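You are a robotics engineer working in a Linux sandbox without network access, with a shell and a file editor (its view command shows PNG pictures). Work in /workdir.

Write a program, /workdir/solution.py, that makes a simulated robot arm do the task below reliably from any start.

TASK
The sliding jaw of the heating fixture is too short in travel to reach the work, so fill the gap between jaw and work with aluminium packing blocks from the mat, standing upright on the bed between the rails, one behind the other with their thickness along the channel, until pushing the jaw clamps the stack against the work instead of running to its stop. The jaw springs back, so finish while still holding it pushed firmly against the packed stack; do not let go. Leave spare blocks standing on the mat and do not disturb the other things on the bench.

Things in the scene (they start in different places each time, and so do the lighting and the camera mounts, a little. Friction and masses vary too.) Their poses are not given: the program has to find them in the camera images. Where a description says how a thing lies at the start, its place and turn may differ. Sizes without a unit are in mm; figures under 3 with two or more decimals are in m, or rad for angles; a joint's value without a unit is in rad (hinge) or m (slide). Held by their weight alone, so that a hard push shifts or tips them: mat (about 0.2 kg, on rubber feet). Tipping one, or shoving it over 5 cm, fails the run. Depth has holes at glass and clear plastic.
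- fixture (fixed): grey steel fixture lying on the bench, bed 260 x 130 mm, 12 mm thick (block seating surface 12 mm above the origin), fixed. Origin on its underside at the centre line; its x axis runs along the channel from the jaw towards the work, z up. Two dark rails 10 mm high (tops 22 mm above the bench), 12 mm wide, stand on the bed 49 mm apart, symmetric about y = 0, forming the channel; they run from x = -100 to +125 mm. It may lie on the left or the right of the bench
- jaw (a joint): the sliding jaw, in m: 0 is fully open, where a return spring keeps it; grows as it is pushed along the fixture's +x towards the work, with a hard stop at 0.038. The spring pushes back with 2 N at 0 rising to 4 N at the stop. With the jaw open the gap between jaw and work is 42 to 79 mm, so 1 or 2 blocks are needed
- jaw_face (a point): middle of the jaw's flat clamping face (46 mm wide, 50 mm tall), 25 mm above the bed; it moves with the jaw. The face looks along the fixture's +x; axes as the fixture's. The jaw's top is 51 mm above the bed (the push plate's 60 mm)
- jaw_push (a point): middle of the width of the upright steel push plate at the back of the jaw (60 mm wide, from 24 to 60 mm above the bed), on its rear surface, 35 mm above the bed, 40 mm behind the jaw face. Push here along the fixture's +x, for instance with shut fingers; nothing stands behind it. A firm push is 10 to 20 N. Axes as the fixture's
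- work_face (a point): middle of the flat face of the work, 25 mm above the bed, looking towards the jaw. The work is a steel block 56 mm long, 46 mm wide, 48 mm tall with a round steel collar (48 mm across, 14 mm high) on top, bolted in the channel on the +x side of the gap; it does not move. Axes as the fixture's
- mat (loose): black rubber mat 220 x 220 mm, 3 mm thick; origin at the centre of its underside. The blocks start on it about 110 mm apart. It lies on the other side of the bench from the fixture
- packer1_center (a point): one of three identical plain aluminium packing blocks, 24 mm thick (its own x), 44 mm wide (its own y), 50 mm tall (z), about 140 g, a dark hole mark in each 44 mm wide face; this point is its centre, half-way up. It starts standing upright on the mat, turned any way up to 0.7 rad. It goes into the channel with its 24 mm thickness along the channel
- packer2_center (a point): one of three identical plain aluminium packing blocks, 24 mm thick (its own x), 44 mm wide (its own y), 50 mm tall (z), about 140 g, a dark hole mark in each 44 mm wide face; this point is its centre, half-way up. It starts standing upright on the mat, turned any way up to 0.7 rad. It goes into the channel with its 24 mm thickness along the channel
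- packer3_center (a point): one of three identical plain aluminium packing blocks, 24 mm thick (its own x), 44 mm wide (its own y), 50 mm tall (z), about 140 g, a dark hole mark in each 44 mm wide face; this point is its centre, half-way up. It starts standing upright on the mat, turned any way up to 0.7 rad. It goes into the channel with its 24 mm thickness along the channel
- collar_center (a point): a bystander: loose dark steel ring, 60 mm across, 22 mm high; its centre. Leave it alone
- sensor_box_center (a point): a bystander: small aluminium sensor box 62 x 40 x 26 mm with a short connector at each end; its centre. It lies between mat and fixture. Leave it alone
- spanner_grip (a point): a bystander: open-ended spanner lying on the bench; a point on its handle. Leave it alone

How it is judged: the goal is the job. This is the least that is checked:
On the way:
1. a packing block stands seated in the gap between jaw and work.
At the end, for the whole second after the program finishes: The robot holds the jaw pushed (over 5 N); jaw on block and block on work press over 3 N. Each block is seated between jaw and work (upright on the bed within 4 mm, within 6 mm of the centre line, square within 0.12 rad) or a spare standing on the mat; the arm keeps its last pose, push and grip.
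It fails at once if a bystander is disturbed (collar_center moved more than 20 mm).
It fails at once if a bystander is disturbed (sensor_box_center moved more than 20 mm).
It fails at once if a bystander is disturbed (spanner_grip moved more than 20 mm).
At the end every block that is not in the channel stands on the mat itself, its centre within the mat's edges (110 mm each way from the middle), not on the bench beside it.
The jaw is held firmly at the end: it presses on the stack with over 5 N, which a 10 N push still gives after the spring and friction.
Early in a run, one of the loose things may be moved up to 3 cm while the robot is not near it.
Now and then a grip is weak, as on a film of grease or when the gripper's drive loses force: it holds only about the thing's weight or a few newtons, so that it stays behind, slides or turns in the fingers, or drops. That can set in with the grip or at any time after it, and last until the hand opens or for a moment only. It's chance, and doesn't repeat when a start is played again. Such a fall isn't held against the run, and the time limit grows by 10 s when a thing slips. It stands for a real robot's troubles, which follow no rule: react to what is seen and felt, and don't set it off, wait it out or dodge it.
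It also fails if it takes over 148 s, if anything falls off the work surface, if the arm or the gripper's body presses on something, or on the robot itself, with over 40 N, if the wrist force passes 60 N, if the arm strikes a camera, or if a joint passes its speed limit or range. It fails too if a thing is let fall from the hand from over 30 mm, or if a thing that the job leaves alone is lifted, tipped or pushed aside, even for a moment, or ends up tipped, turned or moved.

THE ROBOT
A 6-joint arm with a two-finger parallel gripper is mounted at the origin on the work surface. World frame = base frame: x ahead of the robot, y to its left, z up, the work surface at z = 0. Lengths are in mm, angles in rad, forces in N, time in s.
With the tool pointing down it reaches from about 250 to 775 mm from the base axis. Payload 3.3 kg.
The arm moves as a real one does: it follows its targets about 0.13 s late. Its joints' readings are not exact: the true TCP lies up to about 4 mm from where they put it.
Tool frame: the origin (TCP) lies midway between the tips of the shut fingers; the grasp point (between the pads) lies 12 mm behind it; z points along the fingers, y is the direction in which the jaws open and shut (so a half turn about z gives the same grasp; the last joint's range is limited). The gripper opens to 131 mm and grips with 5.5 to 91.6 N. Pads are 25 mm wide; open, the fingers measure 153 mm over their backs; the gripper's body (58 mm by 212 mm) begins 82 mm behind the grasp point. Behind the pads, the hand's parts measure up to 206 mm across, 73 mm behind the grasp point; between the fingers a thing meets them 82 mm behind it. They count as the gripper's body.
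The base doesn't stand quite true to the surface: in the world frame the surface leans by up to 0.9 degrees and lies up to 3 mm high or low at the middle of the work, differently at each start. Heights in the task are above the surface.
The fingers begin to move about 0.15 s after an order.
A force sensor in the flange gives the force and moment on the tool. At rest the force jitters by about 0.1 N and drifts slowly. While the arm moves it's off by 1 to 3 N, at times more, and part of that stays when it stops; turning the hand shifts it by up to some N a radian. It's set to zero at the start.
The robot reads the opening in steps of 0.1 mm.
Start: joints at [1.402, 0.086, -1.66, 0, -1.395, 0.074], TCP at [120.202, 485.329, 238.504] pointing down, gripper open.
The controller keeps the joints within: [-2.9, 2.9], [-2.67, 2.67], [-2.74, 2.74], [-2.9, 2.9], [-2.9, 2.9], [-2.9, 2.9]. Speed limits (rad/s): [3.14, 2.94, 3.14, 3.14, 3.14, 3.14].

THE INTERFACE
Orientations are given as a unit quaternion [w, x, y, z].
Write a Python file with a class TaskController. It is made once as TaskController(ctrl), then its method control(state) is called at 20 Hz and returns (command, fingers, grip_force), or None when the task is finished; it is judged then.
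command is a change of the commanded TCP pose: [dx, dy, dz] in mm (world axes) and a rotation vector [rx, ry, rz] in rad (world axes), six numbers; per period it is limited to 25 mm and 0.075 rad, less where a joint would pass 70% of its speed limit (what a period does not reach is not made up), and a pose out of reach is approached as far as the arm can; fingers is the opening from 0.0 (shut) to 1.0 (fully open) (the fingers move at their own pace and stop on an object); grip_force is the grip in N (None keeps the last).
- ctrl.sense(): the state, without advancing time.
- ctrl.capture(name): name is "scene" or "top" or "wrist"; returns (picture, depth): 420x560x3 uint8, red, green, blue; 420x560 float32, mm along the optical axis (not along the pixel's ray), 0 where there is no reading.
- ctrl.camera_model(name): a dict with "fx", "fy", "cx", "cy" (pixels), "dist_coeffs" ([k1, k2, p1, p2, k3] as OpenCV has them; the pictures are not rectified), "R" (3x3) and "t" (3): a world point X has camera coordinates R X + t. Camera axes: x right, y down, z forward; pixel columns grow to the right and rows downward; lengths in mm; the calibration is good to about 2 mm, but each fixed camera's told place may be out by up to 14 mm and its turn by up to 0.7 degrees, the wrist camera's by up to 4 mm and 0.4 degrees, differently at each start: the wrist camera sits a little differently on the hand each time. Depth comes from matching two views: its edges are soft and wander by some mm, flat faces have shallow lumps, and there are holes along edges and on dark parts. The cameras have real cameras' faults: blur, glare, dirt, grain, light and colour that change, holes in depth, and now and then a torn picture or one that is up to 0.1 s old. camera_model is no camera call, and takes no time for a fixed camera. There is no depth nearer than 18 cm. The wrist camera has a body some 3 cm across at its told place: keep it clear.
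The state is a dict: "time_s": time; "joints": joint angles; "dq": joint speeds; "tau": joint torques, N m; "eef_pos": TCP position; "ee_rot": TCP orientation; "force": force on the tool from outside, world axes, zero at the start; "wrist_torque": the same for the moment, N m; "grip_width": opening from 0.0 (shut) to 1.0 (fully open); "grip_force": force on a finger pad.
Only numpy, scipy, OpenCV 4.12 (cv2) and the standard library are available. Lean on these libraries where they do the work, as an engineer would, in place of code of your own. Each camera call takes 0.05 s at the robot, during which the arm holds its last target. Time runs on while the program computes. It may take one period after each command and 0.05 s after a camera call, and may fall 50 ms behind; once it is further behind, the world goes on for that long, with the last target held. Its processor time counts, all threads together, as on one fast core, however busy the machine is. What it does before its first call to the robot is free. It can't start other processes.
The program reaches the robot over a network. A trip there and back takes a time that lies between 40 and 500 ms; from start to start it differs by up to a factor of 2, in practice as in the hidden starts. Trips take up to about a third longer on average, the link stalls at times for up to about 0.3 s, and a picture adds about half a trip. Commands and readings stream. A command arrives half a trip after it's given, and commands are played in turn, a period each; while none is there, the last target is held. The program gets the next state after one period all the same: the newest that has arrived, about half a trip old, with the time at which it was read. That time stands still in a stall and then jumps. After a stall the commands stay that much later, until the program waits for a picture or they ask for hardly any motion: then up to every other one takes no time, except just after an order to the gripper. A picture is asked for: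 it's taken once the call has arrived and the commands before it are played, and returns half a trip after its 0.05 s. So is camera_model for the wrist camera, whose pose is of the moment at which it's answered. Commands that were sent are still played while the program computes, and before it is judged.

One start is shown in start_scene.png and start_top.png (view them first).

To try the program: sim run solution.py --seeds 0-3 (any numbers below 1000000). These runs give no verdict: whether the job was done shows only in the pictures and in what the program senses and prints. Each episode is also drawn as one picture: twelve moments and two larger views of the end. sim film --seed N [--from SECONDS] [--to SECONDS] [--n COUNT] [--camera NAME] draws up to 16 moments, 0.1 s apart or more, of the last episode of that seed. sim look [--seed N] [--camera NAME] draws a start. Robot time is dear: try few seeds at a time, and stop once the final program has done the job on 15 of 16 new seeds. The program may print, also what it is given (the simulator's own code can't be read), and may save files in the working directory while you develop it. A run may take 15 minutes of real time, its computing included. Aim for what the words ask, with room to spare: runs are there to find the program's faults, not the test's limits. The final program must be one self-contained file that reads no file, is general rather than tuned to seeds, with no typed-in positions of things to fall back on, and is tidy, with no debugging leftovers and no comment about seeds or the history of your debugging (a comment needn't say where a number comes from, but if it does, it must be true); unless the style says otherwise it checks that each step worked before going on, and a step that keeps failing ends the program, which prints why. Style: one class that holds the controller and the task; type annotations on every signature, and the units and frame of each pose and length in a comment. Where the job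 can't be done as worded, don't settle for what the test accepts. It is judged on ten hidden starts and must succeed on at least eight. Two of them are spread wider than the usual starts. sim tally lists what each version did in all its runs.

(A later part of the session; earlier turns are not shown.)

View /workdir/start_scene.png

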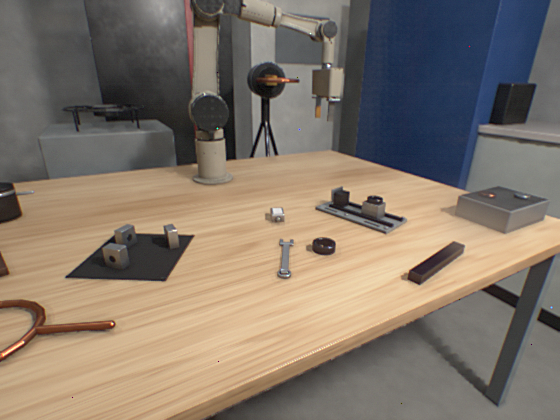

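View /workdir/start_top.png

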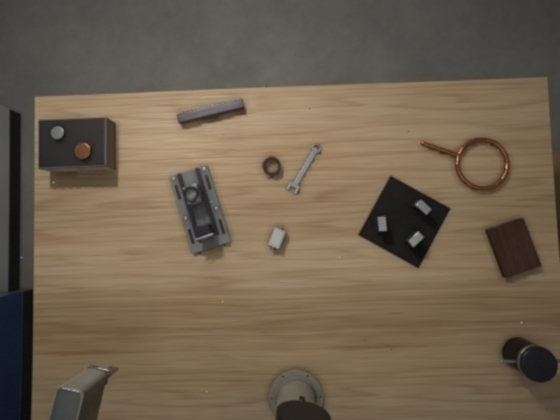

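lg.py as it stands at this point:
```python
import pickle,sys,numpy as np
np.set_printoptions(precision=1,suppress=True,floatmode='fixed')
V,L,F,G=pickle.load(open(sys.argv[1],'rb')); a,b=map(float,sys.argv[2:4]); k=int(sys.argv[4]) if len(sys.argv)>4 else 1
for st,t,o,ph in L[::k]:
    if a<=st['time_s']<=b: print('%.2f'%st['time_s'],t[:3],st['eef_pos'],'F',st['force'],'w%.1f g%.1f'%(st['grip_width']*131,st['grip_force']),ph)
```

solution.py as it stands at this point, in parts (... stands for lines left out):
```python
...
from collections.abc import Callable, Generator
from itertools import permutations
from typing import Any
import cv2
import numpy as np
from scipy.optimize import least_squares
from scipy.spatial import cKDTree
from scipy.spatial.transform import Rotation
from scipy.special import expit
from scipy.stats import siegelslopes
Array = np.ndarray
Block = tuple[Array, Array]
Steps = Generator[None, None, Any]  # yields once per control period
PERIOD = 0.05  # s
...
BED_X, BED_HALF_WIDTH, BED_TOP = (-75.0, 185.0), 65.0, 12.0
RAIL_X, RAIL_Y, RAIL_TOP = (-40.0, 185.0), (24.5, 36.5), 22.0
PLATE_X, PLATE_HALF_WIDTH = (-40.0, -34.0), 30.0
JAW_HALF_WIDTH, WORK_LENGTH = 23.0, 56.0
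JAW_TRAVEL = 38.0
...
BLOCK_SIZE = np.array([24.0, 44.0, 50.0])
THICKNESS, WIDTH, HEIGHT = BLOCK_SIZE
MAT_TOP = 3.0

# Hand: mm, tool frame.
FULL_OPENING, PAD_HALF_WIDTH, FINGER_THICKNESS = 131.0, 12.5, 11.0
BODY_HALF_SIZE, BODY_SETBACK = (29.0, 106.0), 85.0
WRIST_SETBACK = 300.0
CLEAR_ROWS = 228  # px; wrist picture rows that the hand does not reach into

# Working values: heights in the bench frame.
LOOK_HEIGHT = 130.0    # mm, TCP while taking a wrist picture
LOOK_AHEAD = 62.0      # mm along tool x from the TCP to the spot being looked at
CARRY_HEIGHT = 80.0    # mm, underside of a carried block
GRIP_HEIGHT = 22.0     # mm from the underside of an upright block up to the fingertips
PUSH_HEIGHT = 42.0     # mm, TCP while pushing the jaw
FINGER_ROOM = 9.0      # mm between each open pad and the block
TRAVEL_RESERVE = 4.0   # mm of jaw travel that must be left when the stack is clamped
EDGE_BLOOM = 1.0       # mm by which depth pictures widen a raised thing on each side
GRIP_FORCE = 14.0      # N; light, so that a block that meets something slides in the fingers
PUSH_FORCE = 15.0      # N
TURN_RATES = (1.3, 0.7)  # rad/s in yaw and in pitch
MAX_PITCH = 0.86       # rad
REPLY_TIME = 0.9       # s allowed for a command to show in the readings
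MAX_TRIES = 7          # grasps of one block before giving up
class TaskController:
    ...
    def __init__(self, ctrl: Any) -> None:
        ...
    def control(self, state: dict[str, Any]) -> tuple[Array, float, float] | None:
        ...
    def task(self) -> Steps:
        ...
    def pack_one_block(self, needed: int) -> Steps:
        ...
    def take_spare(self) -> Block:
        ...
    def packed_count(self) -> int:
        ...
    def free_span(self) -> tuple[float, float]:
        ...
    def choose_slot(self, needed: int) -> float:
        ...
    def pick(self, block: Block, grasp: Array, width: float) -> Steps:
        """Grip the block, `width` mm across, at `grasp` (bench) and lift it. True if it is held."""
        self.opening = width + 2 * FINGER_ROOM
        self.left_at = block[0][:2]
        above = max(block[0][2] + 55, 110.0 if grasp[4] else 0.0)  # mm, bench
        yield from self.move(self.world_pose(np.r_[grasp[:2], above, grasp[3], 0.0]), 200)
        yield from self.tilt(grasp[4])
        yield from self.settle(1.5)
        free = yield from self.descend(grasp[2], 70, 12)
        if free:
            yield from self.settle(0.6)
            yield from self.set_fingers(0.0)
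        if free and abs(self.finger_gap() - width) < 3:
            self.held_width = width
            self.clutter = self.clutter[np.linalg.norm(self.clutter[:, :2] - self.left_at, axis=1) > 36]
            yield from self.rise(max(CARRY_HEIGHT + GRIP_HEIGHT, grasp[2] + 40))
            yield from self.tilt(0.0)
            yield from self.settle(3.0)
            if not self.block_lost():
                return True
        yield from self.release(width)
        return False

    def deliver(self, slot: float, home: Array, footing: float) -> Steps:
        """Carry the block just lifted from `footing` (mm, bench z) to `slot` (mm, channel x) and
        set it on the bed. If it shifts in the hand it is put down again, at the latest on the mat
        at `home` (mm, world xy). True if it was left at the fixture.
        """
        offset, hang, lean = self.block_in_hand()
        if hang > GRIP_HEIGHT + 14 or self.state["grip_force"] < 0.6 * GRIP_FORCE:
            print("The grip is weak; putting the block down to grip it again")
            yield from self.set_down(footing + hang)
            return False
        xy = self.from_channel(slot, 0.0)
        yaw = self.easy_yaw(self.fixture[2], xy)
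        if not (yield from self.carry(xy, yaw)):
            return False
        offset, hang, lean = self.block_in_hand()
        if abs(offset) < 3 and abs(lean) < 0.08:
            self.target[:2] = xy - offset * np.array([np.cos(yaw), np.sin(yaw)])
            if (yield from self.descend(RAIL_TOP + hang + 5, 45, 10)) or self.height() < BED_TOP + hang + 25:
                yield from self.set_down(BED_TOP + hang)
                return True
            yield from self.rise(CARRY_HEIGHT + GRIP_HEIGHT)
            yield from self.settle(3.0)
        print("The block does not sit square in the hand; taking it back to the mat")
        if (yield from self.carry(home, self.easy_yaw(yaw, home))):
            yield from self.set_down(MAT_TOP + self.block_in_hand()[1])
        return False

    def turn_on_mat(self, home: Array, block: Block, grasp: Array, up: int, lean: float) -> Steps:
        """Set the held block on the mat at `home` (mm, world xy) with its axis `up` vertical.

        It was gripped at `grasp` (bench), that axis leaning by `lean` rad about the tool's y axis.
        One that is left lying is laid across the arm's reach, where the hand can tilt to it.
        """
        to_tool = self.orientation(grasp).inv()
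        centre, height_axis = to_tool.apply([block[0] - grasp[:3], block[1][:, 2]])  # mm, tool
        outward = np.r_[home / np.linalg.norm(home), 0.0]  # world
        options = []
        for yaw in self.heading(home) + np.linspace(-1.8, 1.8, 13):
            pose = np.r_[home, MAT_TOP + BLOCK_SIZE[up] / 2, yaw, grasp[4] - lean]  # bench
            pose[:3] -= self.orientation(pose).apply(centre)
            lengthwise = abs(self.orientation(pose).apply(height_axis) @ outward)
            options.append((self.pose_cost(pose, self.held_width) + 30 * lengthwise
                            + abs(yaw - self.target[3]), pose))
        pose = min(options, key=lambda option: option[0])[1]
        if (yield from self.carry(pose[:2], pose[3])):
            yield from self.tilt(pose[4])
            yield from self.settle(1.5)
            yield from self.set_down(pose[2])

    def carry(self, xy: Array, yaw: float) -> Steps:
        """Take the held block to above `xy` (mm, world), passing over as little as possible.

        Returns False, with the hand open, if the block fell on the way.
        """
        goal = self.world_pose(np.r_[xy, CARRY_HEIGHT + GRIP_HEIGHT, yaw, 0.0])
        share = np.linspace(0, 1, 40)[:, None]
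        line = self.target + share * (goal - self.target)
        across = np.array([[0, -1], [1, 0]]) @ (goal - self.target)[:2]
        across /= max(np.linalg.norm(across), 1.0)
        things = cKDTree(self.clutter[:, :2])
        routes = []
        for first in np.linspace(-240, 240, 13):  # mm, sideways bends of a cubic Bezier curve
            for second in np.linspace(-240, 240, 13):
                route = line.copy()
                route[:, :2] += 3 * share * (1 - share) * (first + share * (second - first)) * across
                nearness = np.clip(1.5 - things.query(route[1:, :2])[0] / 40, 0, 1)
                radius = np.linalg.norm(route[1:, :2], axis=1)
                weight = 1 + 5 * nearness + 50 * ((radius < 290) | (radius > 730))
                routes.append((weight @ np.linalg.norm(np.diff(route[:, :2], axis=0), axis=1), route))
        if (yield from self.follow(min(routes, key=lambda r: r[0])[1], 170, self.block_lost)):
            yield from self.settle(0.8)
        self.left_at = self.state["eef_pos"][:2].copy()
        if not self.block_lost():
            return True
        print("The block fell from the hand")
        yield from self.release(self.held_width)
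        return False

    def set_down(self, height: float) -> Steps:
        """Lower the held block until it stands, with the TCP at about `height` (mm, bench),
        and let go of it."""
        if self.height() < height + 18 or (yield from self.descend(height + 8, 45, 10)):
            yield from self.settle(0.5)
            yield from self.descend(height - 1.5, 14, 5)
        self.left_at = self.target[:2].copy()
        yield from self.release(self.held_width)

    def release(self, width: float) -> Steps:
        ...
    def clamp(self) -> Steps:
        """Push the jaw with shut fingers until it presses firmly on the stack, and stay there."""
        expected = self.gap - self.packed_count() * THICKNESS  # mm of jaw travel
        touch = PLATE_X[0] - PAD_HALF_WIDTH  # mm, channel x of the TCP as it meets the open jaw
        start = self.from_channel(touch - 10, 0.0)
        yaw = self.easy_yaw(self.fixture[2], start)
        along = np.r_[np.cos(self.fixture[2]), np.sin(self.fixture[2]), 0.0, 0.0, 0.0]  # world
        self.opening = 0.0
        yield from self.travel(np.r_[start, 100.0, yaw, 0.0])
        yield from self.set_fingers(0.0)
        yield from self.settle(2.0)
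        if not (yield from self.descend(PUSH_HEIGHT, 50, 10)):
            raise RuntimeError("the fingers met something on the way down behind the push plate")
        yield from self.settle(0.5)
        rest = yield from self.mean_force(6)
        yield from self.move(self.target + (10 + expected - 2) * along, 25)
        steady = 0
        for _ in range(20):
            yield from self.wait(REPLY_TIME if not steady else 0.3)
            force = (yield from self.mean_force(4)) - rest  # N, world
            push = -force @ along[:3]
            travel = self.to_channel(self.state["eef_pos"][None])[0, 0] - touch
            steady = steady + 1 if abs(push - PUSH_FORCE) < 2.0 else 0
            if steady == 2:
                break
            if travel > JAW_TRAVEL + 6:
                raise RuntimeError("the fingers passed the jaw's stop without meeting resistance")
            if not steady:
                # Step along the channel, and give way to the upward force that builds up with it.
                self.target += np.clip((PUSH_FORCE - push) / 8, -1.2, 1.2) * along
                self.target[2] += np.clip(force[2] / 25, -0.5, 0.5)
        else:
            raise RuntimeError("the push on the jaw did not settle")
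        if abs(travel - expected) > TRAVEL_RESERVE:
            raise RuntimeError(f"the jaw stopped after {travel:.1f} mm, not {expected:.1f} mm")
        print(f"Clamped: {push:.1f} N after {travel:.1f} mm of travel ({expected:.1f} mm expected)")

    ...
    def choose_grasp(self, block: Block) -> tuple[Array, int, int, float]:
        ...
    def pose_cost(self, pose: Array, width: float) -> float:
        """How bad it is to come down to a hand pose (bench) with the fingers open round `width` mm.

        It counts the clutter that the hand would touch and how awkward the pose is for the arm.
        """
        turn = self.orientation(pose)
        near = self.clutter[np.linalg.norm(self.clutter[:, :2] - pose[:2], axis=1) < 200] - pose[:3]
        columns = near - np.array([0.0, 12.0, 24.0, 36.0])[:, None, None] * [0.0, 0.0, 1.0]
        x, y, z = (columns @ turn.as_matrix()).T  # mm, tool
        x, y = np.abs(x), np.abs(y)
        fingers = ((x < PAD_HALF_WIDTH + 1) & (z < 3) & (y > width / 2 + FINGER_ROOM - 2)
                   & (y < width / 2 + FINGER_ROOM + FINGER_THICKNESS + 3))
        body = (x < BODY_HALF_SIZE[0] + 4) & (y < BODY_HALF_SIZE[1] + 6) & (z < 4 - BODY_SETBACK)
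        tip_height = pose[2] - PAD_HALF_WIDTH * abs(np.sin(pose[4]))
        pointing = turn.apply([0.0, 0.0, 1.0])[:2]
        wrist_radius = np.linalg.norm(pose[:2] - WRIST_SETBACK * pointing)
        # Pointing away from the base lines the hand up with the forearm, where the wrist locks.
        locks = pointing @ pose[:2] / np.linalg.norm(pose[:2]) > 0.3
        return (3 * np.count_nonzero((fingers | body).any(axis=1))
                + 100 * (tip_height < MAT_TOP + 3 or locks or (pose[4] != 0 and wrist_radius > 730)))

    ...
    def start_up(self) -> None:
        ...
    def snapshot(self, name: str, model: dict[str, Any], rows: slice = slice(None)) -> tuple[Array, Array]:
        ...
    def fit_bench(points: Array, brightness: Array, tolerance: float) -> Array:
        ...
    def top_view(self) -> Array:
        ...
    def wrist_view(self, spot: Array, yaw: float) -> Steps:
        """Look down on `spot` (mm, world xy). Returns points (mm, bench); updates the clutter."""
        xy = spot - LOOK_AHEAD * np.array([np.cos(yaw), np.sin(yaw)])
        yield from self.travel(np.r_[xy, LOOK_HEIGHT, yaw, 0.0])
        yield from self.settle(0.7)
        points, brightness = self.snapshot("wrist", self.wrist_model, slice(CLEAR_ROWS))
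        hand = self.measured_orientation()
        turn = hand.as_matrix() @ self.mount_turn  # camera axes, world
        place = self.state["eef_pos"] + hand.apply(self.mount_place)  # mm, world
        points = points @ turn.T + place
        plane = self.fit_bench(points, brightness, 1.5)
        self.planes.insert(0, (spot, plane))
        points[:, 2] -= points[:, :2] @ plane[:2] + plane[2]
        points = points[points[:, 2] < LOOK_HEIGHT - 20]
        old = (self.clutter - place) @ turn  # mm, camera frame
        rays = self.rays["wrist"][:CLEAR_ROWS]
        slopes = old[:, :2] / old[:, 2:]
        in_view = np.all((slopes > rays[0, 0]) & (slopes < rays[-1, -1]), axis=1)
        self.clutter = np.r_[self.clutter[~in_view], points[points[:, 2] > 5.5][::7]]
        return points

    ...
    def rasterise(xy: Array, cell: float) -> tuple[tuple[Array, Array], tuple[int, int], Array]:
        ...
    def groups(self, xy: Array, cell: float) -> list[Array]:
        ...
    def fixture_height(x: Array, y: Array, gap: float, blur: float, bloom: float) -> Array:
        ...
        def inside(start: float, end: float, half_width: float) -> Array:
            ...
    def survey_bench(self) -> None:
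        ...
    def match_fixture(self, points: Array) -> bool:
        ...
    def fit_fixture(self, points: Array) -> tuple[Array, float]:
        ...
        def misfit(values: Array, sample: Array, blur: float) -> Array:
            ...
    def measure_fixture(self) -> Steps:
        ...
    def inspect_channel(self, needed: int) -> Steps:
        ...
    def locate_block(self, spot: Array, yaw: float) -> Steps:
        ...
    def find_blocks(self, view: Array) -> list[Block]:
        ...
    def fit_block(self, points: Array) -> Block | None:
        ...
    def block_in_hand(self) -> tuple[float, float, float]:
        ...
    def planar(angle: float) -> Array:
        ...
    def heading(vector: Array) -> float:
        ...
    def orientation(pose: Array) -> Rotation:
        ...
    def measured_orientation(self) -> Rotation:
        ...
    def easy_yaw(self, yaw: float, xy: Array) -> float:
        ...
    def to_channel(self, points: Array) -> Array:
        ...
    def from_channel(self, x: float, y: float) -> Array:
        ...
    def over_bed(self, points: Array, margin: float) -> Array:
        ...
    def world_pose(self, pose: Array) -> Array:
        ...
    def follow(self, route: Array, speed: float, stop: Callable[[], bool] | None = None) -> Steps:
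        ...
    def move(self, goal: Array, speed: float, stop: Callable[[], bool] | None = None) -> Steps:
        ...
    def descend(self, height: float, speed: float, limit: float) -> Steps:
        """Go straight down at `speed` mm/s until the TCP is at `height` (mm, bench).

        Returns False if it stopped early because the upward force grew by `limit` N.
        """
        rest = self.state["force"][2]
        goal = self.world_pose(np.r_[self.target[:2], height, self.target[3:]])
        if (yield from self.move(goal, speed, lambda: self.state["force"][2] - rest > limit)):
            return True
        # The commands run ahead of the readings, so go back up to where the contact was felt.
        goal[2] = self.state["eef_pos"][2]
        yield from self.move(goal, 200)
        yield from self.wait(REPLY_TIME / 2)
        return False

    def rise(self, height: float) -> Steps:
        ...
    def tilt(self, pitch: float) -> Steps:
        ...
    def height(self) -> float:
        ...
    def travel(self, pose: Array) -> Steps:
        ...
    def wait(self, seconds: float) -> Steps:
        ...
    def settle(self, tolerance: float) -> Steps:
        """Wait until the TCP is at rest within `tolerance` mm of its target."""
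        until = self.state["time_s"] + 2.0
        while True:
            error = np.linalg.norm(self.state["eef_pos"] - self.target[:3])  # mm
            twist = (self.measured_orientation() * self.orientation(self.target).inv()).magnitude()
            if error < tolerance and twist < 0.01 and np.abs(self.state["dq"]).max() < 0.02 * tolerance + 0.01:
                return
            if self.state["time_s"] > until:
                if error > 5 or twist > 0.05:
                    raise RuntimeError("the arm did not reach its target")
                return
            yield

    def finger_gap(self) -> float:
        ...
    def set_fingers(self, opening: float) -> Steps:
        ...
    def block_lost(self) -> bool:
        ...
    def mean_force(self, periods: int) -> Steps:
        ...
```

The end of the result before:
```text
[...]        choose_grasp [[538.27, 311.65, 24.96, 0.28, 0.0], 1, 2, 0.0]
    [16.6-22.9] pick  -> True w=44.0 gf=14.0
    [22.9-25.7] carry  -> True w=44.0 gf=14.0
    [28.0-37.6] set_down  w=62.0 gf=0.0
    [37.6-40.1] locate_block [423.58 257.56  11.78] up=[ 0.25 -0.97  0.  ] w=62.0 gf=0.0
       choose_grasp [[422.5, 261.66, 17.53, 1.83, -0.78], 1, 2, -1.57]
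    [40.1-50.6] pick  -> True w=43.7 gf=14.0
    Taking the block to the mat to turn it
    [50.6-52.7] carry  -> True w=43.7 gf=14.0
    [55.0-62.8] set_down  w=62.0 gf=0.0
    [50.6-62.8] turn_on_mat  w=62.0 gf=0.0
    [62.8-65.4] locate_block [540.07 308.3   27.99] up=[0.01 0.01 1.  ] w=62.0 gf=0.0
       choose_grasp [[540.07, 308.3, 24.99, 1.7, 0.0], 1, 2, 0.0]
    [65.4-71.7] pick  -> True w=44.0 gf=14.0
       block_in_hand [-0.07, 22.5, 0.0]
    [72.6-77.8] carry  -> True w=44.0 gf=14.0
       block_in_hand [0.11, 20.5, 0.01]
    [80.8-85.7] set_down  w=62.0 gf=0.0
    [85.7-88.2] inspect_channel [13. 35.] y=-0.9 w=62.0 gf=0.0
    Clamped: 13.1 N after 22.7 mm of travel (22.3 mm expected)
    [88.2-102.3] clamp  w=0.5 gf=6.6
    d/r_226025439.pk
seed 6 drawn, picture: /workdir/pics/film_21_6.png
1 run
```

```bash
cd /workdir; cat > kin.py <<'E'
import pickle,numpy as np
from scipy.spatial.transform import Rotation as Ro
from scipy.optimize import least_squares
S=[l[0] for f in ('d/r_225900540.pk','d/r_226025439.pk') for l in pickle.load(open(f,'rb'))[1][::5]]
q=np.array([s['joints'] for s in S]); P=np.array([s['eef_pos'] for s in S]); Z=Ro.from_quat([s['ee_rot'] for s in S],scalar_first=True).apply([0,0,1])
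a=q[:,1]; b=q[:,1]-q[:,2]
def res(p):
    W=P-p[0]*Z; r=np.hypot(W[:,0],W[:,1])
    return np.r_[r-(p[1]+p[3]*np.sin(a)+p[4]*np.sin(b)+p[5]*np.cos(b)),W[:,2]-(p[2]+p[3]*np.cos(a)+p[4]*np.cos(b)-p[5]*np.sin(b))]
r=least_squares(res,[300,0,200,400,400,0]); print(r.x.round(1),abs(r.fun).max(),q.min(0),q.max(0),abs(q[:,4]).min())
E
python3 kin.py; python3 lg.py d/r_226025439.pk 88 103 6 | cut -c1-100
```

```text
[326.2   1.5 293.4 375.8 485.   17. ] 26.118283158185875 [-0.80289377 -0.16890752 -2.15317835 -0.56317895 -1.86880422 -2.2544277 ] [ 1.40201256  0.99509417 -1.07855248  0.90748136 -0.96328838  1.87130839] 0.9632883836598983
88.43 [ 503.3 -335.1  127.6] [ 510.8 -335.7  137.6] F [ 2.9 -5.6 -0.3] w62.0 g0.0 clamp
88.80 [ 489.0 -333.7  109.8] [ 510.8 -335.7  137.6] F [ 3.3 -5.4  0.1] w62.0 g0.0 clamp
89.12 [ 487.3 -333.5  107.7] [ 508.6 -335.6  134.4] F [ 3.0 -5.9  0.4] w11.8 g0.0 clamp
89.41 [ 487.3 -333.5  107.7] [ 494.1 -334.0  116.9] F [ 2.7 -5.8 -0.7] w0.5 g0.0 clamp/settle
89.71 [ 487.3 -333.5  105.1] [ 487.5 -333.4  108.5] F [ 2.6 -5.3  0.3] w0.5 g0.0 clamp
89.91 [ 487.3 -333.5   90.8] [ 487.6 -333.5  108.3] F [ 2.7 -5.2  0.2] w0.5 g0.0 clamp
90.33 [ 487.3 -333.5   76.3] [ 487.4 -333.4  108.0] F [ 3.0 -5.5  0.5] w0.5 g0.0 clamp
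90.57 [ 487.3 -333.5   61.8] [ 488.4 -333.8  103.9] F [ 2.6 -5.3  0.4] w0.5 g0.0 clamp
90.78 [ 487.3 -333.5   49.9] [ 487.6 -333.3   91.1] F [ 3.3 -5.5  0.1] w0.5 g0.0 clamp
91.17 [ 487.3 -333.5   49.7] [ 487.4 -333.3   71.8] F [ 3.0 -5.9  0.8] w0.5 g0.0 clamp
91.46 [ 487.3 -333.5   49.7] [ 487.4 -333.2   57.7] F [ 2.8 -5.3  0.5] w0.5 g0.0 clamp
91.70 [ 487.3 -333.5   49.7] [ 487.2 -333.1   50.2] F [ 2.7 -5.8 -0.5] w0.5 g0.0 clamp/settle
92.09 [ 487.3 -333.5   49.7] [ 487.4 -333.3   50.1] F [ 2.9 -5.6  0.1] w0.5 g0.0 clamp
92.43 [ 489.2 -333.7   49.7] [ 487.5 -333.3   50.1] F [ 2.9 -5.5  0.1] w0.5 g0.0 clamp
92.72 [ 496.4 -334.4   49.7] [ 487.5 -333.3   50.1] F [ 2.6 -5.5 -0.0] w0.5 g0.0 clamp
93.00 [ 503.6 -335.0   49.7] [ 487.4 -333.3   50.1] F [ 3.0 -5.7  0.3] w0.5 g0.0 clamp
93.20 [ 510.9 -335.7   49.7] [ 487.6 -333.3   48.4] F [ 2.0 -4.8 -0.4] w0.5 g0.0 clamp
93.63 [ 517.4 -336.3   49.7] [ 499.2 -335.2   49.7] F [-0.1 -7.5  0.2] w0.5 g1.4 clamp
93.89 [ 517.5 -336.3   49.7] [ 503.6 -334.9   49.9] F [-0.8 -7.5 -1.5] w0.5 g1.6 clamp
94.23 [ 517.5 -336.3   49.7] [ 512.1 -335.5   49.9] F [-1.9 -7.7 -2.2] w0.5 g1.9 clamp
94.47 [ 517.5 -336.3   49.7] [ 516.9 -335.9   49.8] F [-1.0 -7.4 -2.1] w0.5 g1.9 clamp
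94.83 [ 517.5 -336.3   49.7] [ 517.4 -335.9   49.9] F [-1.3 -6.9 -3.0] w0.5 g1.9 clamp
95.01 [ 518.7 -336.4   49.6] [ 517.4 -335.9   50.0] F [-1.3 -6.8 -3.6] w0.5 g1.9 clamp
95.43 [ 518.7 -336.4   49.6] [ 517.5 -335.9   50.0] F [-1.4 -5.7 -3.8] w0.5 g1.9 clamp
95.65 [ 518.7 -336.4   49.6] [ 519.0 -336.1   50.2] F [-1.5 -4.7 -2.2] w0.5 g1.9 clamp
96.03 [ 518.7 -336.4   49.6] [ 519.0 -336.1   50.2] F [-1.4 -4.4 -2.1] w0.5 g1.9 clamp
96.32 [ 519.9 -336.5   49.5] [ 519.0 -336.1   50.3] F [-1.7 -4.2 -1.8] w0.5 g1.9 clamp
96.59 [ 519.9 -336.5   49.5] [ 519.0 -336.1   50.2] F [-1.3 -4.2  1.6] w0.5 g1.9 clamp
96.92 [ 519.9 -336.5   49.5] [ 519.9 -336.5   49.9] F [-1.2 -2.7  2.4] w0.5 g1.9 clamp
97.15 [ 521.1 -336.6   49.6] [ 519.9 -336.5   49.9] F [-2.3 -4.3  2.3] w0.5 g2.4 clamp
97.43 [ 521.1 -336.6   49.6] [ 519.9 -336.5   49.9] F [-3.4 -5.8  2.5] w0.5 g2.9 clamp
97.79 [ 521.1 -336.6   49.6] [ 519.9 -336.5   49.9] F [-3.3 -5.8  2.4] w0.5 g2.9 clamp
98.05 [ 521.1 -336.6   49.6] [ 519.9 -336.4   49.9] F [-7.1 -6.2  5.1] w0.5 g4.9 clamp
98.41 [ 521.1 -336.6   49.6] [ 519.9 -336.4   49.9] F [-7.3 -6.2  4.8] w0.5 g4.8 clamp
98.72 [ 521.8 -336.7   49.8] [ 519.9 -336.4   49.9] F [-7.2 -6.1  4.9] w0.5 g4.8 clamp
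99.03 [ 521.8 -336.7   49.8] [ 519.9 -336.4   50.0] F [-7.1 -6.2  5.1] w0.5 g4.8 clamp
99.29 [ 521.8 -336.7   49.8] [ 519.9 -336.4   49.9] F [-8.4 -5.1  5.4] w0.5 g5.6 clamp
99.59 [ 522.2 -336.7   50.0] [ 519.9 -336.4   49.9] F [-8.5 -5.4  5.4] w0.5 g5.6 clamp
99.93 [ 522.2 -336.7   50.0] [ 519.9 -336.4   49.9] F [-8.6 -5.4  5.4] w0.5 g5.6 clamp
100.23 [ 522.2 -336.7   50.0] [ 519.9 -336.4   50.0] F [-9.6 -6.1  4.5] w0.5 g6.1 clamp
100.51 [ 522.2 -336.7   50.0] [ 519.9 -336.4   50.0] F [-10.0  -5.9   5.3] w0.5 g6.4 clamp
100.65 [ 522.5 -336.7   50.2] [ 519.9 -336.4   50.0] F [-10.0  -6.0   5.1] w0.5 g6.4 clamp
100.96 [ 522.5 -336.7   50.2] [ 519.9 -336.4   50.0] F [-10.1  -6.0   5.1] w0.5 g6.4 clamp
101.42 [ 522.5 -336.7   50.2] [ 519.9 -336.4   50.0] F [-9.9 -6.3  3.2] w0.5 g6.2 clamp
101.72 [ 522.5 -336.7   50.2] [ 519.9 -336.4   50.0] F [-10.4  -5.6   4.8] w0.5 g6.6 clamp
102.03 [ 522.5 -336.7   50.2] [ 519.9 -336.4   50.0] F [-10.4  -6.0   4.3] w0.5 g6.6 clamp
```

```bash
cd /workdir; python3 - <<'E'
s=open('solution.py').read()
def rep(a,b,n=1):
    global s
    assert s.count(a)==n,(a,s.count(a)); s=s.replace(a,b)
rep("WRIST_SETBACK = 300.0","WRIST_SETBACK = 325.0  # from the TCP back to the wrist's centre")
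rep("wrist_radius > 730","wrist_radius > 760")
rep("self.settle(0.5)","self.settle(1.0)",2)
rep("self.settle(0.6)","self.settle(1.0)")
rep("self.settle(0.8)","self.settle(1.0)")
rep("self.settle(0.7)","self.settle(1.0)")
rep("np.abs(self.state[\"dq\"]).max() < 0.02 * tolerance + 0.01","np.abs(self.state[\"dq\"]).max() < 0.02 * tolerance")
rep("(10 + expected - 2) * along","(10 + expected) * along")
rep("np.clip((PUSH_FORCE - push) / 8, -1.2, 1.2)","np.clip((PUSH_FORCE - push) / 6, -1.4, 1.4)")
rep("        yield from self.wait(REPLY_TIME / 2)\n","")
open('solution.py','w').write(s)
E
cat >> inj.py <<'E'
def drop_at(self,slot,home):
    xy=self.from_channel(slot+DX,DY)
    yield from self.carry(xy,self.easy_yaw(self.fixture[2],xy)+YAW)
    yield from self.descend(H+22,45,10); self.left_at=self.target[:2].copy(); yield from self.release(44)
E
t(){ cat solution.py dbg_tail.py inj.py > dev$1.py; echo "$3" >> dev$1.py; sim run dev$1.py --seeds $2 | cut -c1-170; }
t a 11 "INJ=drop_carry;DT=1.5"; t b 12 "INJ=drop_at;DX=0;DY=12;YAW=0;H=30"
```

```text
seed 11: ran (86.37 s, 0.27 s of it while the program computed)
  peaks (forces smoothed over 0.04 s; joint_speed as a share of its limit): {'wrist_N': 13.92, 'joint_speed': 0.43}
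  printed:
    [1.0-11.5] measure_fixture [ 569.24 -228.46   -0.34] mount [  75.36   -3.42 -183.52] w=131.0 gf=0.0
    Gap 65.1 mm: 2 block(s) needed
    [11.5-15.5] locate_block [427.17 295.05  28.07] up=[0. 0. 1.] w=131.0 gf=0.0
       choose_grasp [[427.17, 295.05, 25.07, -0.54, 0.0], 1, 2, 0.0]
    [15.5-21.7] pick  -> True w=43.8 gf=14.0
    The block fell from the hand
    [21.7-25.9] carry  -> False w=62.0 gf=0.0
    [25.9-30.8] locate_block [575.36  96.06  24.68] up=[-0. -0.  1.] w=62.0 gf=0.0
       choose_grasp [[575.36, 96.06, 21.68, -0.4, 0.0], 1, 2, 0.0]
    [30.8-37.1] pick  -> True w=43.8 gf=14.0
       block_in_hand [0.07, 22.5, 0.01]
    [37.8-41.1] carry  -> True w=43.8 gf=14.0
       block_in_hand [-0.09, 22.5, -0.0]
    [44.0-48.5] set_down  w=62.0 gf=0.0
    [48.5-51.0] inspect_channel [36. 59.] y=-0.1 w=62.0 gf=0.0
    [51.0-54.8] locate_block [495.57 341.27  28.05] up=[ 0. -0.  1.] w=62.0 gf=0.0
       choose_grasp [[495.57, 341.27, 25.05, 0.61, 0.0], 1, 2, 0.0]
    [54.8-60.8] pick  -> True w=44.0 gf=14.0
       block_in_hand [-0.34, 22.5, -0.0]
    [61.5-66.2] carry  -> True w=44.0 gf=14.0
       block_in_hand [-0.51, 22.5, -0.01]
    [68.8-73.2] set_down  w=62.0 gf=0.0
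    [73.2-75.6] inspect_channel [ 7. 29. 36. 59.] y=0.2 y=-0.1 w=62.0 gf=0.0
    Clamped: 13.4 N after 16.7 mm of travel (17.1 mm expected)
    [75.6-84.6] clamp  w=0.5 gf=6.4
    d/r_226154648.pk
seed 11 drawn, picture: /workdir/pics/film_22_11.png
1 run
seed 12: ran (98.81 s, 0.36 s of it while the program computed)
  peaks (forces smoothed over 0.04 s; joint_speed as a share of its limit): {'wrist_N': 14.83, 'joint_speed': 0.54}
  printed:
    [0.9-9.8] measure_fixture [552.17 309.83  -0.23] mount [  70.9    -1.17 -183.52] w=131.0 gf=0.0
    Gap 73.5 mm: 2 block(s) needed
    [9.8-14.1] locate_block [ 587.12 -102.93   28.19] up=[0.   0.01 1.  ] w=131.0 gf=0.0
       choose_grasp [[587.12, -102.93, 25.19, 0.75, 0.0], 1, 2, 0.0]
    [14.1-19.9] pick  -> True w=44.1 gf=14.0
    [19.9-23.7] carry  -> True w=44.1 gf=14.0
    [27.4-29.9] locate_block [605.68 306.67  42.79] up=[-0.07 -0.32  0.95] w=62.0 gf=0.0
       choose_grasp [[605.68, 306.67, 39.79, -0.22, 0.0], 1, 2, 0.0]
    [29.9-36.0] pick  -> False w=62.0 gf=0.0
    The block stayed behind
    [36.0-38.5] locate_block [605.51 308.44  43.16] up=[-0.09 -0.35  0.93] w=62.0 gf=0.0
       choose_grasp [[605.51, 308.44, 40.16, -0.22, 0.0], 1, 2, 0.0]
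    [38.5-44.4] pick  -> False w=62.0 gf=0.0
    The block stayed behind
    [44.4-46.6] locate_block [605.24 310.    43.58] up=[-0.09 -0.39  0.92] w=62.0 gf=0.0
       choose_grasp [[605.24, 310.0, 40.58, -0.22, 0.0], 1, 2, 0.0]
    [46.6-52.5] pick  -> True w=44.1 gf=13.9
       block_in_hand [0.11, 16.5, -0.0]
    [53.2-54.4] carry  -> True w=44.1 gf=13.9
       block_in_hand [0.25, 18.5, 0.01]
    [57.4-61.8] set_down  w=62.0 gf=0.0
    [61.8-64.0] inspect_channel [42. 66.] y=0.5 w=62.0 gf=0.0
    [64.0-67.8] locate_block [ 524.42 -156.06   28.25] up=[0.01 0.01 1.  ] w=62.0 gf=0.0
       choose_grasp [[524.42, -156.06, 25.25, 0.43, 0.0], 1, 2, 0.0]
    [67.8-73.5] pick  -> True w=44.0 gf=13.9
       block_in_hand [0.46, 20.5, -0.01]
    [74.3-78.3] carry  -> True w=44.0 gf=13.9
       block_in_hand [0.44, 22.5, -0.0]
    [81.1-85.4] set_down  w=62.0 gf=0.0
    [85.4-87.7] inspect_channel [10. 33. 42. 65.] y=0.1 y=0.5 w=62.0 gf=0.0
    Clamped: 13.8 N after 25.4 mm of travel (25.5 mm expected)
    [87.7-97.0] clamp  w=0.5 gf=6.8
    d/r_226299951.pk
seed 12 drawn, picture: /workdir/pics/film_23_12.png
1 run
```

```bash
cd /workdir; python3 lg.py d/r_226299951.pk 33 34.5 3| cut -c1-100; python3 - <<'E'
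s=open('solution.py').read()
def rep(a,b,n=1):
    global s
    assert s.count(a)==n,(a,s.count(a)); s=s.replace(a,b)
def between(a,b,new):
    global s
    i=s.index(a); j=s.index(b,i); s=s[:i]+new+s[j:]
rep("if free and abs(self.finger_gap() - width) < 3:","if free and -3 < self.finger_gap() - width < 15:  # a leaning block is gripped askew")
between("    def deliver(","    def turn_on_mat",'''    def deliver(self, slot: float, home: Array, footing: float) -> Steps:
        """Carry the block just lifted from `footing` (mm, bench z) to `slot` (mm, channel x) and
        set it on the bed. If it is not held well it is put down again, where it was or on the mat
        at `home` (mm, world xy). True if it was left at the fixture.
        """
        if abs(self.finger_gap() - WIDTH) < 2:
            _, hang, _ = self.block_in_hand()
            if hang > GRIP_HEIGHT + 14 or self.state["grip_force"] < 0.6 * GRIP_FORCE:
                print("The grip is weak; putting the block down to grip it again")
                yield from self.set_down(footing + hang)
                return False
            xy = self.from_channel(slot, 0.0)
            if not (yield from self.carry(xy, self.easy_yaw(self.fixture[2], xy))):
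                return False
            if (yield from self.insert()):
                return True
        print("The block does not sit square in the hand; taking it back to the mat")
        if (yield from self.carry(home, self.easy_yaw(self.target[3], home))):
            yield from self.set_down(MAT_TOP + self.block_in_hand()[1])
        return False

    def insert(self) -> Steps:
        """Lower the block held above the gap onto the bed and let go of it.

        Returns False, still holding it above the gap, if it has shifted or does not go in.
        """
        offset, hang, lean = self.block_in_hand()
        if abs(offset) > 3 or abs(lean) > 0.08:
            return False
        self.target[:2] -= self.planar(self.target[3]) @ [offset, 0.0]
        free = yield from self.descend(RAIL_TOP + hang + 5, 45, 10)
        if not free and self.height() > BED_TOP + hang + 25:
            yield from self.rise(CARRY_HEIGHT + GRIP_HEIGHT)
            yield from self.settle(3.0)
            return False
        yield from self.set_down(BED_TOP + hang)
        return True

''')
open('solution.py','w').write(s)
E
cat >> inj.py <<'E'
def tilt_drop(self,slot,home):
    xy=self.from_channel(slot+DX,DY)
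    yield from self.carry(xy,self.easy_yaw(self.fixture[2],xy)+YAW); yield from self.tilt(PITCH); yield from self.settle(1.5)
    yield from self.descend(H+22,45,10); self.left_at=self.target[:2].copy(); yield from self.release(44)
E
cat > t.sh <<'E'
cat solution.py dbg_tail.py inj.py > dev$1.py; echo "$3" >> dev$1.py; sim run dev$1.py --seeds $2 | cut -c1-170 | grep -v "block_in_hand\|carry  -> True\|measure_fix"
E
sh t.sh a 12 "INJ=drop_at;DX=0;DY=12;YAW=0;H=30" >oa & sh t.sh b 10 "INJ=tilt_drop;DX=-20;DY=0;YAW=0;H=30;PITCH=0.5" > ob & sh t.sh c 4 "INJ=tilt_drop;DX=-12;DY=50;YAW=1.57;H=28;PITCH=0.6" > oc; wait; cat oa ob oc
```

```text
33.04 [605.7 306.7  42.9] [605.5 306.5  44.1] F [0.5 2.0 0.5] w62.0 g0.0 pick
33.16 [605.7 306.7  42.9] [605.9 306.8  43.7] F [1.2 2.1 0.3] w62.0 g0.0 pick
33.25 [605.7 306.7  42.9] [606.0 306.8  43.7] F [0.8 1.6 0.5] w62.0 g0.0 pick
33.40 [605.7 306.7  42.9] [606.0 306.8  43.6] F [0.9 1.9 0.3] w62.0 g0.0 pick
33.58 [605.7 306.7  42.9] [605.9 306.8  43.6] F [1.0 1.7 0.3] w62.0 g0.0 pick
33.75 [605.7 306.7  42.9] [605.9 306.8  43.6] F [1.0 1.9 0.5] w62.0 g0.0 pick
33.93 [605.7 306.7  42.9] [605.9 306.7  43.4] F [0.0 0.5 3.3] w51.8 g13.2 pick
34.08 [605.7 306.7  42.9] [605.9 306.7  43.4] F [0.4 0.3 3.4] w51.8 g13.2 pick/release
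34.26 [605.7 306.7  42.9] [605.9 306.7  43.4] F [-0.0  0.4  3.3] w51.8 g13.2 pick/release
34.39 [605.7 306.7  42.9] [605.9 306.7  43.4] F [-0.2  0.6  3.3] w51.8 g13.2 pick/release
seed 12: ran (103.65 s, 0.93 s of it while the program computed)
  peaks (forces smoothed over 0.04 s; joint_speed as a share of its limit): {'wrist_N': 27.93, 'joint_speed': 0.54}
  printed:
    Gap 73.3 mm: 2 block(s) needed
    [10.0-14.7] locate_block [ 587.08 -102.79   28.24] up=[0.01 0.01 1.  ] w=131.0 gf=0.0
       choose_grasp [[587.08, -102.79, 25.24, 0.75, 0.0], 1, 2, 0.0]
    [14.7-20.5] pick  -> True w=44.1 gf=13.9
    [28.1-30.6] locate_block [604.94 305.91  42.61] up=[-0.08 -0.31  0.95] w=62.0 gf=0.0
       choose_grasp [[604.94, 305.91, 49.61, -0.26, 0.0], 1, 2, 0.0]
    [30.6-36.0] pick  -> True w=48.5 gf=13.1
    The block does not sit square in the hand; taking it back to the mat
    [40.4-45.9] set_down  w=62.0 gf=0.0
    [45.9-48.4] locate_block [592.01 -89.8   28.16] up=[-0.   -0.01  1.  ] w=62.0 gf=0.0
       choose_grasp [[592.01, -89.8, 25.16, -0.26, 0.0], 1, 2, 0.0]
    [48.4-54.4] pick  -> True w=43.8 gf=14.0
    [61.4-65.9] set_down  w=62.0 gf=0.0
    [65.9-68.4] inspect_channel [41. 64.] y=0.2 w=62.0 gf=0.0
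    [68.4-72.1] locate_block [ 524.48 -155.64   28.21] up=[ 0.01 -0.    1.  ] w=62.0 gf=0.0
       choose_grasp [[524.48, -155.64, 25.21, 0.43, 0.0], 1, 2, 0.0]
    [72.1-78.3] pick  -> True w=44.0 gf=13.9
    [86.0-90.3] set_down  w=62.0 gf=0.0
    [90.3-92.6] inspect_channel [ 9. 32. 42. 64.] y=0.6 y=0.1 w=62.0 gf=0.0
    Clamped: 13.2 N after 25.3 mm of travel (25.3 mm expected)
    [92.6-101.8] clamp  w=0.5 gf=6.4
    d/r_226452058.pk
seed 12 drawn, picture: /workdir/pics/film_25_12.png
1 run
seed 10: ran (126.64 s, 0.45 s of it while the program computed)
  peaks (forces smoothed over 0.04 s; joint_speed as a share of its limit): {'wrist_N': 30.64, 'joint_speed': 0.43}
  printed:
    Gap 77.3 mm: 2 block(s) needed
    [11.4-14.4] locate_block [580.94 131.67  28.17] up=[-0. -0.  1.] w=131.0 gf=0.0
       choose_grasp [[580.94, 131.67, 25.17, -0.82, 0.0], 1, 2, 0.0]
    [14.4-20.1] pick  -> True w=43.8 gf=14.0
    [30.2-32.5] locate_block [ 656.26 -178.71   23.88] up=[-0.97  0.24 -0.  ] w=62.0 gf=0.0
       choose_grasp [[656.26, -178.71, 27.88, -0.25, 0.0], 1, 0, 0.0]
    [32.5-38.2] pick  -> True w=43.8 gf=14.0
    Taking the block to the mat to turn it
    [41.4-47.8] set_down  w=62.0 gf=0.0
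    [38.2-47.8] turn_on_mat  w=62.0 gf=0.0
    [47.8-49.9] locate_block [581.67 131.5   15.25] up=[ 0.3  -0.95 -0.  ] w=62.0 gf=0.0
       choose_grasp [[580.38, 135.55, 16.01, -1.26, 0.79], 1, 2, 1.57]
    [49.9-59.7] pick  -> True w=43.8 gf=14.0
    Taking the block to the mat to turn it
    [63.3-71.0] set_down  w=62.0 gf=0.0
    [59.7-71.0] turn_on_mat  w=62.0 gf=0.0
    [71.0-73.2] locate_block [581.61 131.92  28.19] up=[-0.   -0.01  1.  ] w=62.0 gf=0.0
       choose_grasp [[581.61, 131.92, 25.19, -1.28, 0.0], 1, 2, 0.0]
    [73.2-78.9] pick  -> True w=43.8 gf=14.0
    [86.0-90.3] set_down  w=62.0 gf=0.0
    [90.3-92.7] inspect_channel [45. 68.] y=0.1 w=62.0 gf=0.0
    [92.7-95.7] locate_block [468.25 109.35  28.04] up=[-0. -0.  1.] w=62.0 gf=0.0
       choose_grasp [[468.25, 109.35, 25.04, 0.38, 0.0], 1, 2, 0.0]
    [95.7-101.8] pick  -> True w=44.0 gf=14.0
    [108.7-113.0] set_down  w=62.0 gf=0.0
    [113.0-115.2] inspect_channel [12. 34. 46. 67.] y=-0.2 y=-0.1 w=62.0 gf=0.0
    Clamped: 13.3 N after 29.3 mm of travel (29.3 mm expected)
    [115.2-124.8] clamp  w=0.5 gf=6.5
    d/r_226476158.pk
seed 10 drawn, picture: /workdir/pics/film_24_10.png
1 run
seed 4: ran (126.37 s, 0.55 s of it while the program computed)
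  peaks (forces smoothed over 0.04 s; joint_speed as a share of its limit): {'wrist_N': 29.36, 'joint_speed': 0.43}
  printed:
    Gap 61.6 mm: 2 block(s) needed
    [11.1-14.5] locate_block [417.78 176.95  28.04] up=[-0.01 -0.    1.  ] w=131.0 gf=0.0
       choose_grasp [[417.78, 176.95, 25.04, -0.85, 0.0], 1, 2, 0.0]
    [14.5-20.0] pick  -> True w=44.0 gf=14.0
    [30.9-35.1] locate_block [ 663.96 -117.56   11.79] up=[-0.66 -0.75 -0.  ] w=62.0 gf=0.0
       choose_grasp [[663.96, -117.56, 10.79, 0.85, 0.0], 1, 0, 0.0]
    [35.1-41.0] pick  -> True w=43.8 gf=14.0
    Taking the block to the mat to turn it
    [44.4-51.0] set_down  w=62.0 gf=0.0
    [41.0-51.0] turn_on_mat  w=62.0 gf=0.0
    [51.0-53.1] locate_block [418.47 176.47  15.05] up=[ 0.33 -0.94 -0.  ] w=62.0 gf=0.0
       choose_grasp [[419.86, 172.47, 15.81, 1.91, 0.78], 1, 2, 1.57]
    [53.1-62.6] pick  -> True w=43.8 gf=14.0
    Taking the block to the mat to turn it
    [65.8-73.4] set_down  w=62.0 gf=0.0
    [62.6-73.4] turn_on_mat  w=62.0 gf=0.0
    [73.4-75.5] locate_block [418.95 176.63  28.02] up=[ 0.01 -0.01  1.  ] w=62.0 gf=0.0
       choose_grasp [[418.95, 176.63, 25.02, 1.9, 0.0], 1, 2, 0.0]
    [75.5-81.1] pick  -> True w=44.0 gf=14.0
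    [88.3-92.4] set_down  w=62.0 gf=0.0
    [92.4-94.7] inspect_channel [36. 58.] y=0.7 w=62.0 gf=0.0
    [94.7-97.6] locate_block [530.99 149.11  28.  ] up=[0.   0.01 1.  ] w=62.0 gf=0.0
       choose_grasp [[530.99, 149.11, 25.0, 1.1, 0.0], 1, 2, 0.0]
    [97.6-103.0] pick  -> True w=44.0 gf=14.0
    [109.6-114.1] set_down  w=62.0 gf=0.0
    [114.1-116.2] inspect_channel [ 8. 29. 35. 58.] y=-0.0 y=0.1 w=62.0 gf=0.0
    Clamped: 13.4 N after 14.1 mm of travel (13.6 mm expected)
    [116.2-124.6] clamp  w=0.5 gf=6.5
    d/r_226477302.pk
seed 4 drawn, picture: /workdir/pics/film_26_4.png
1 run
```

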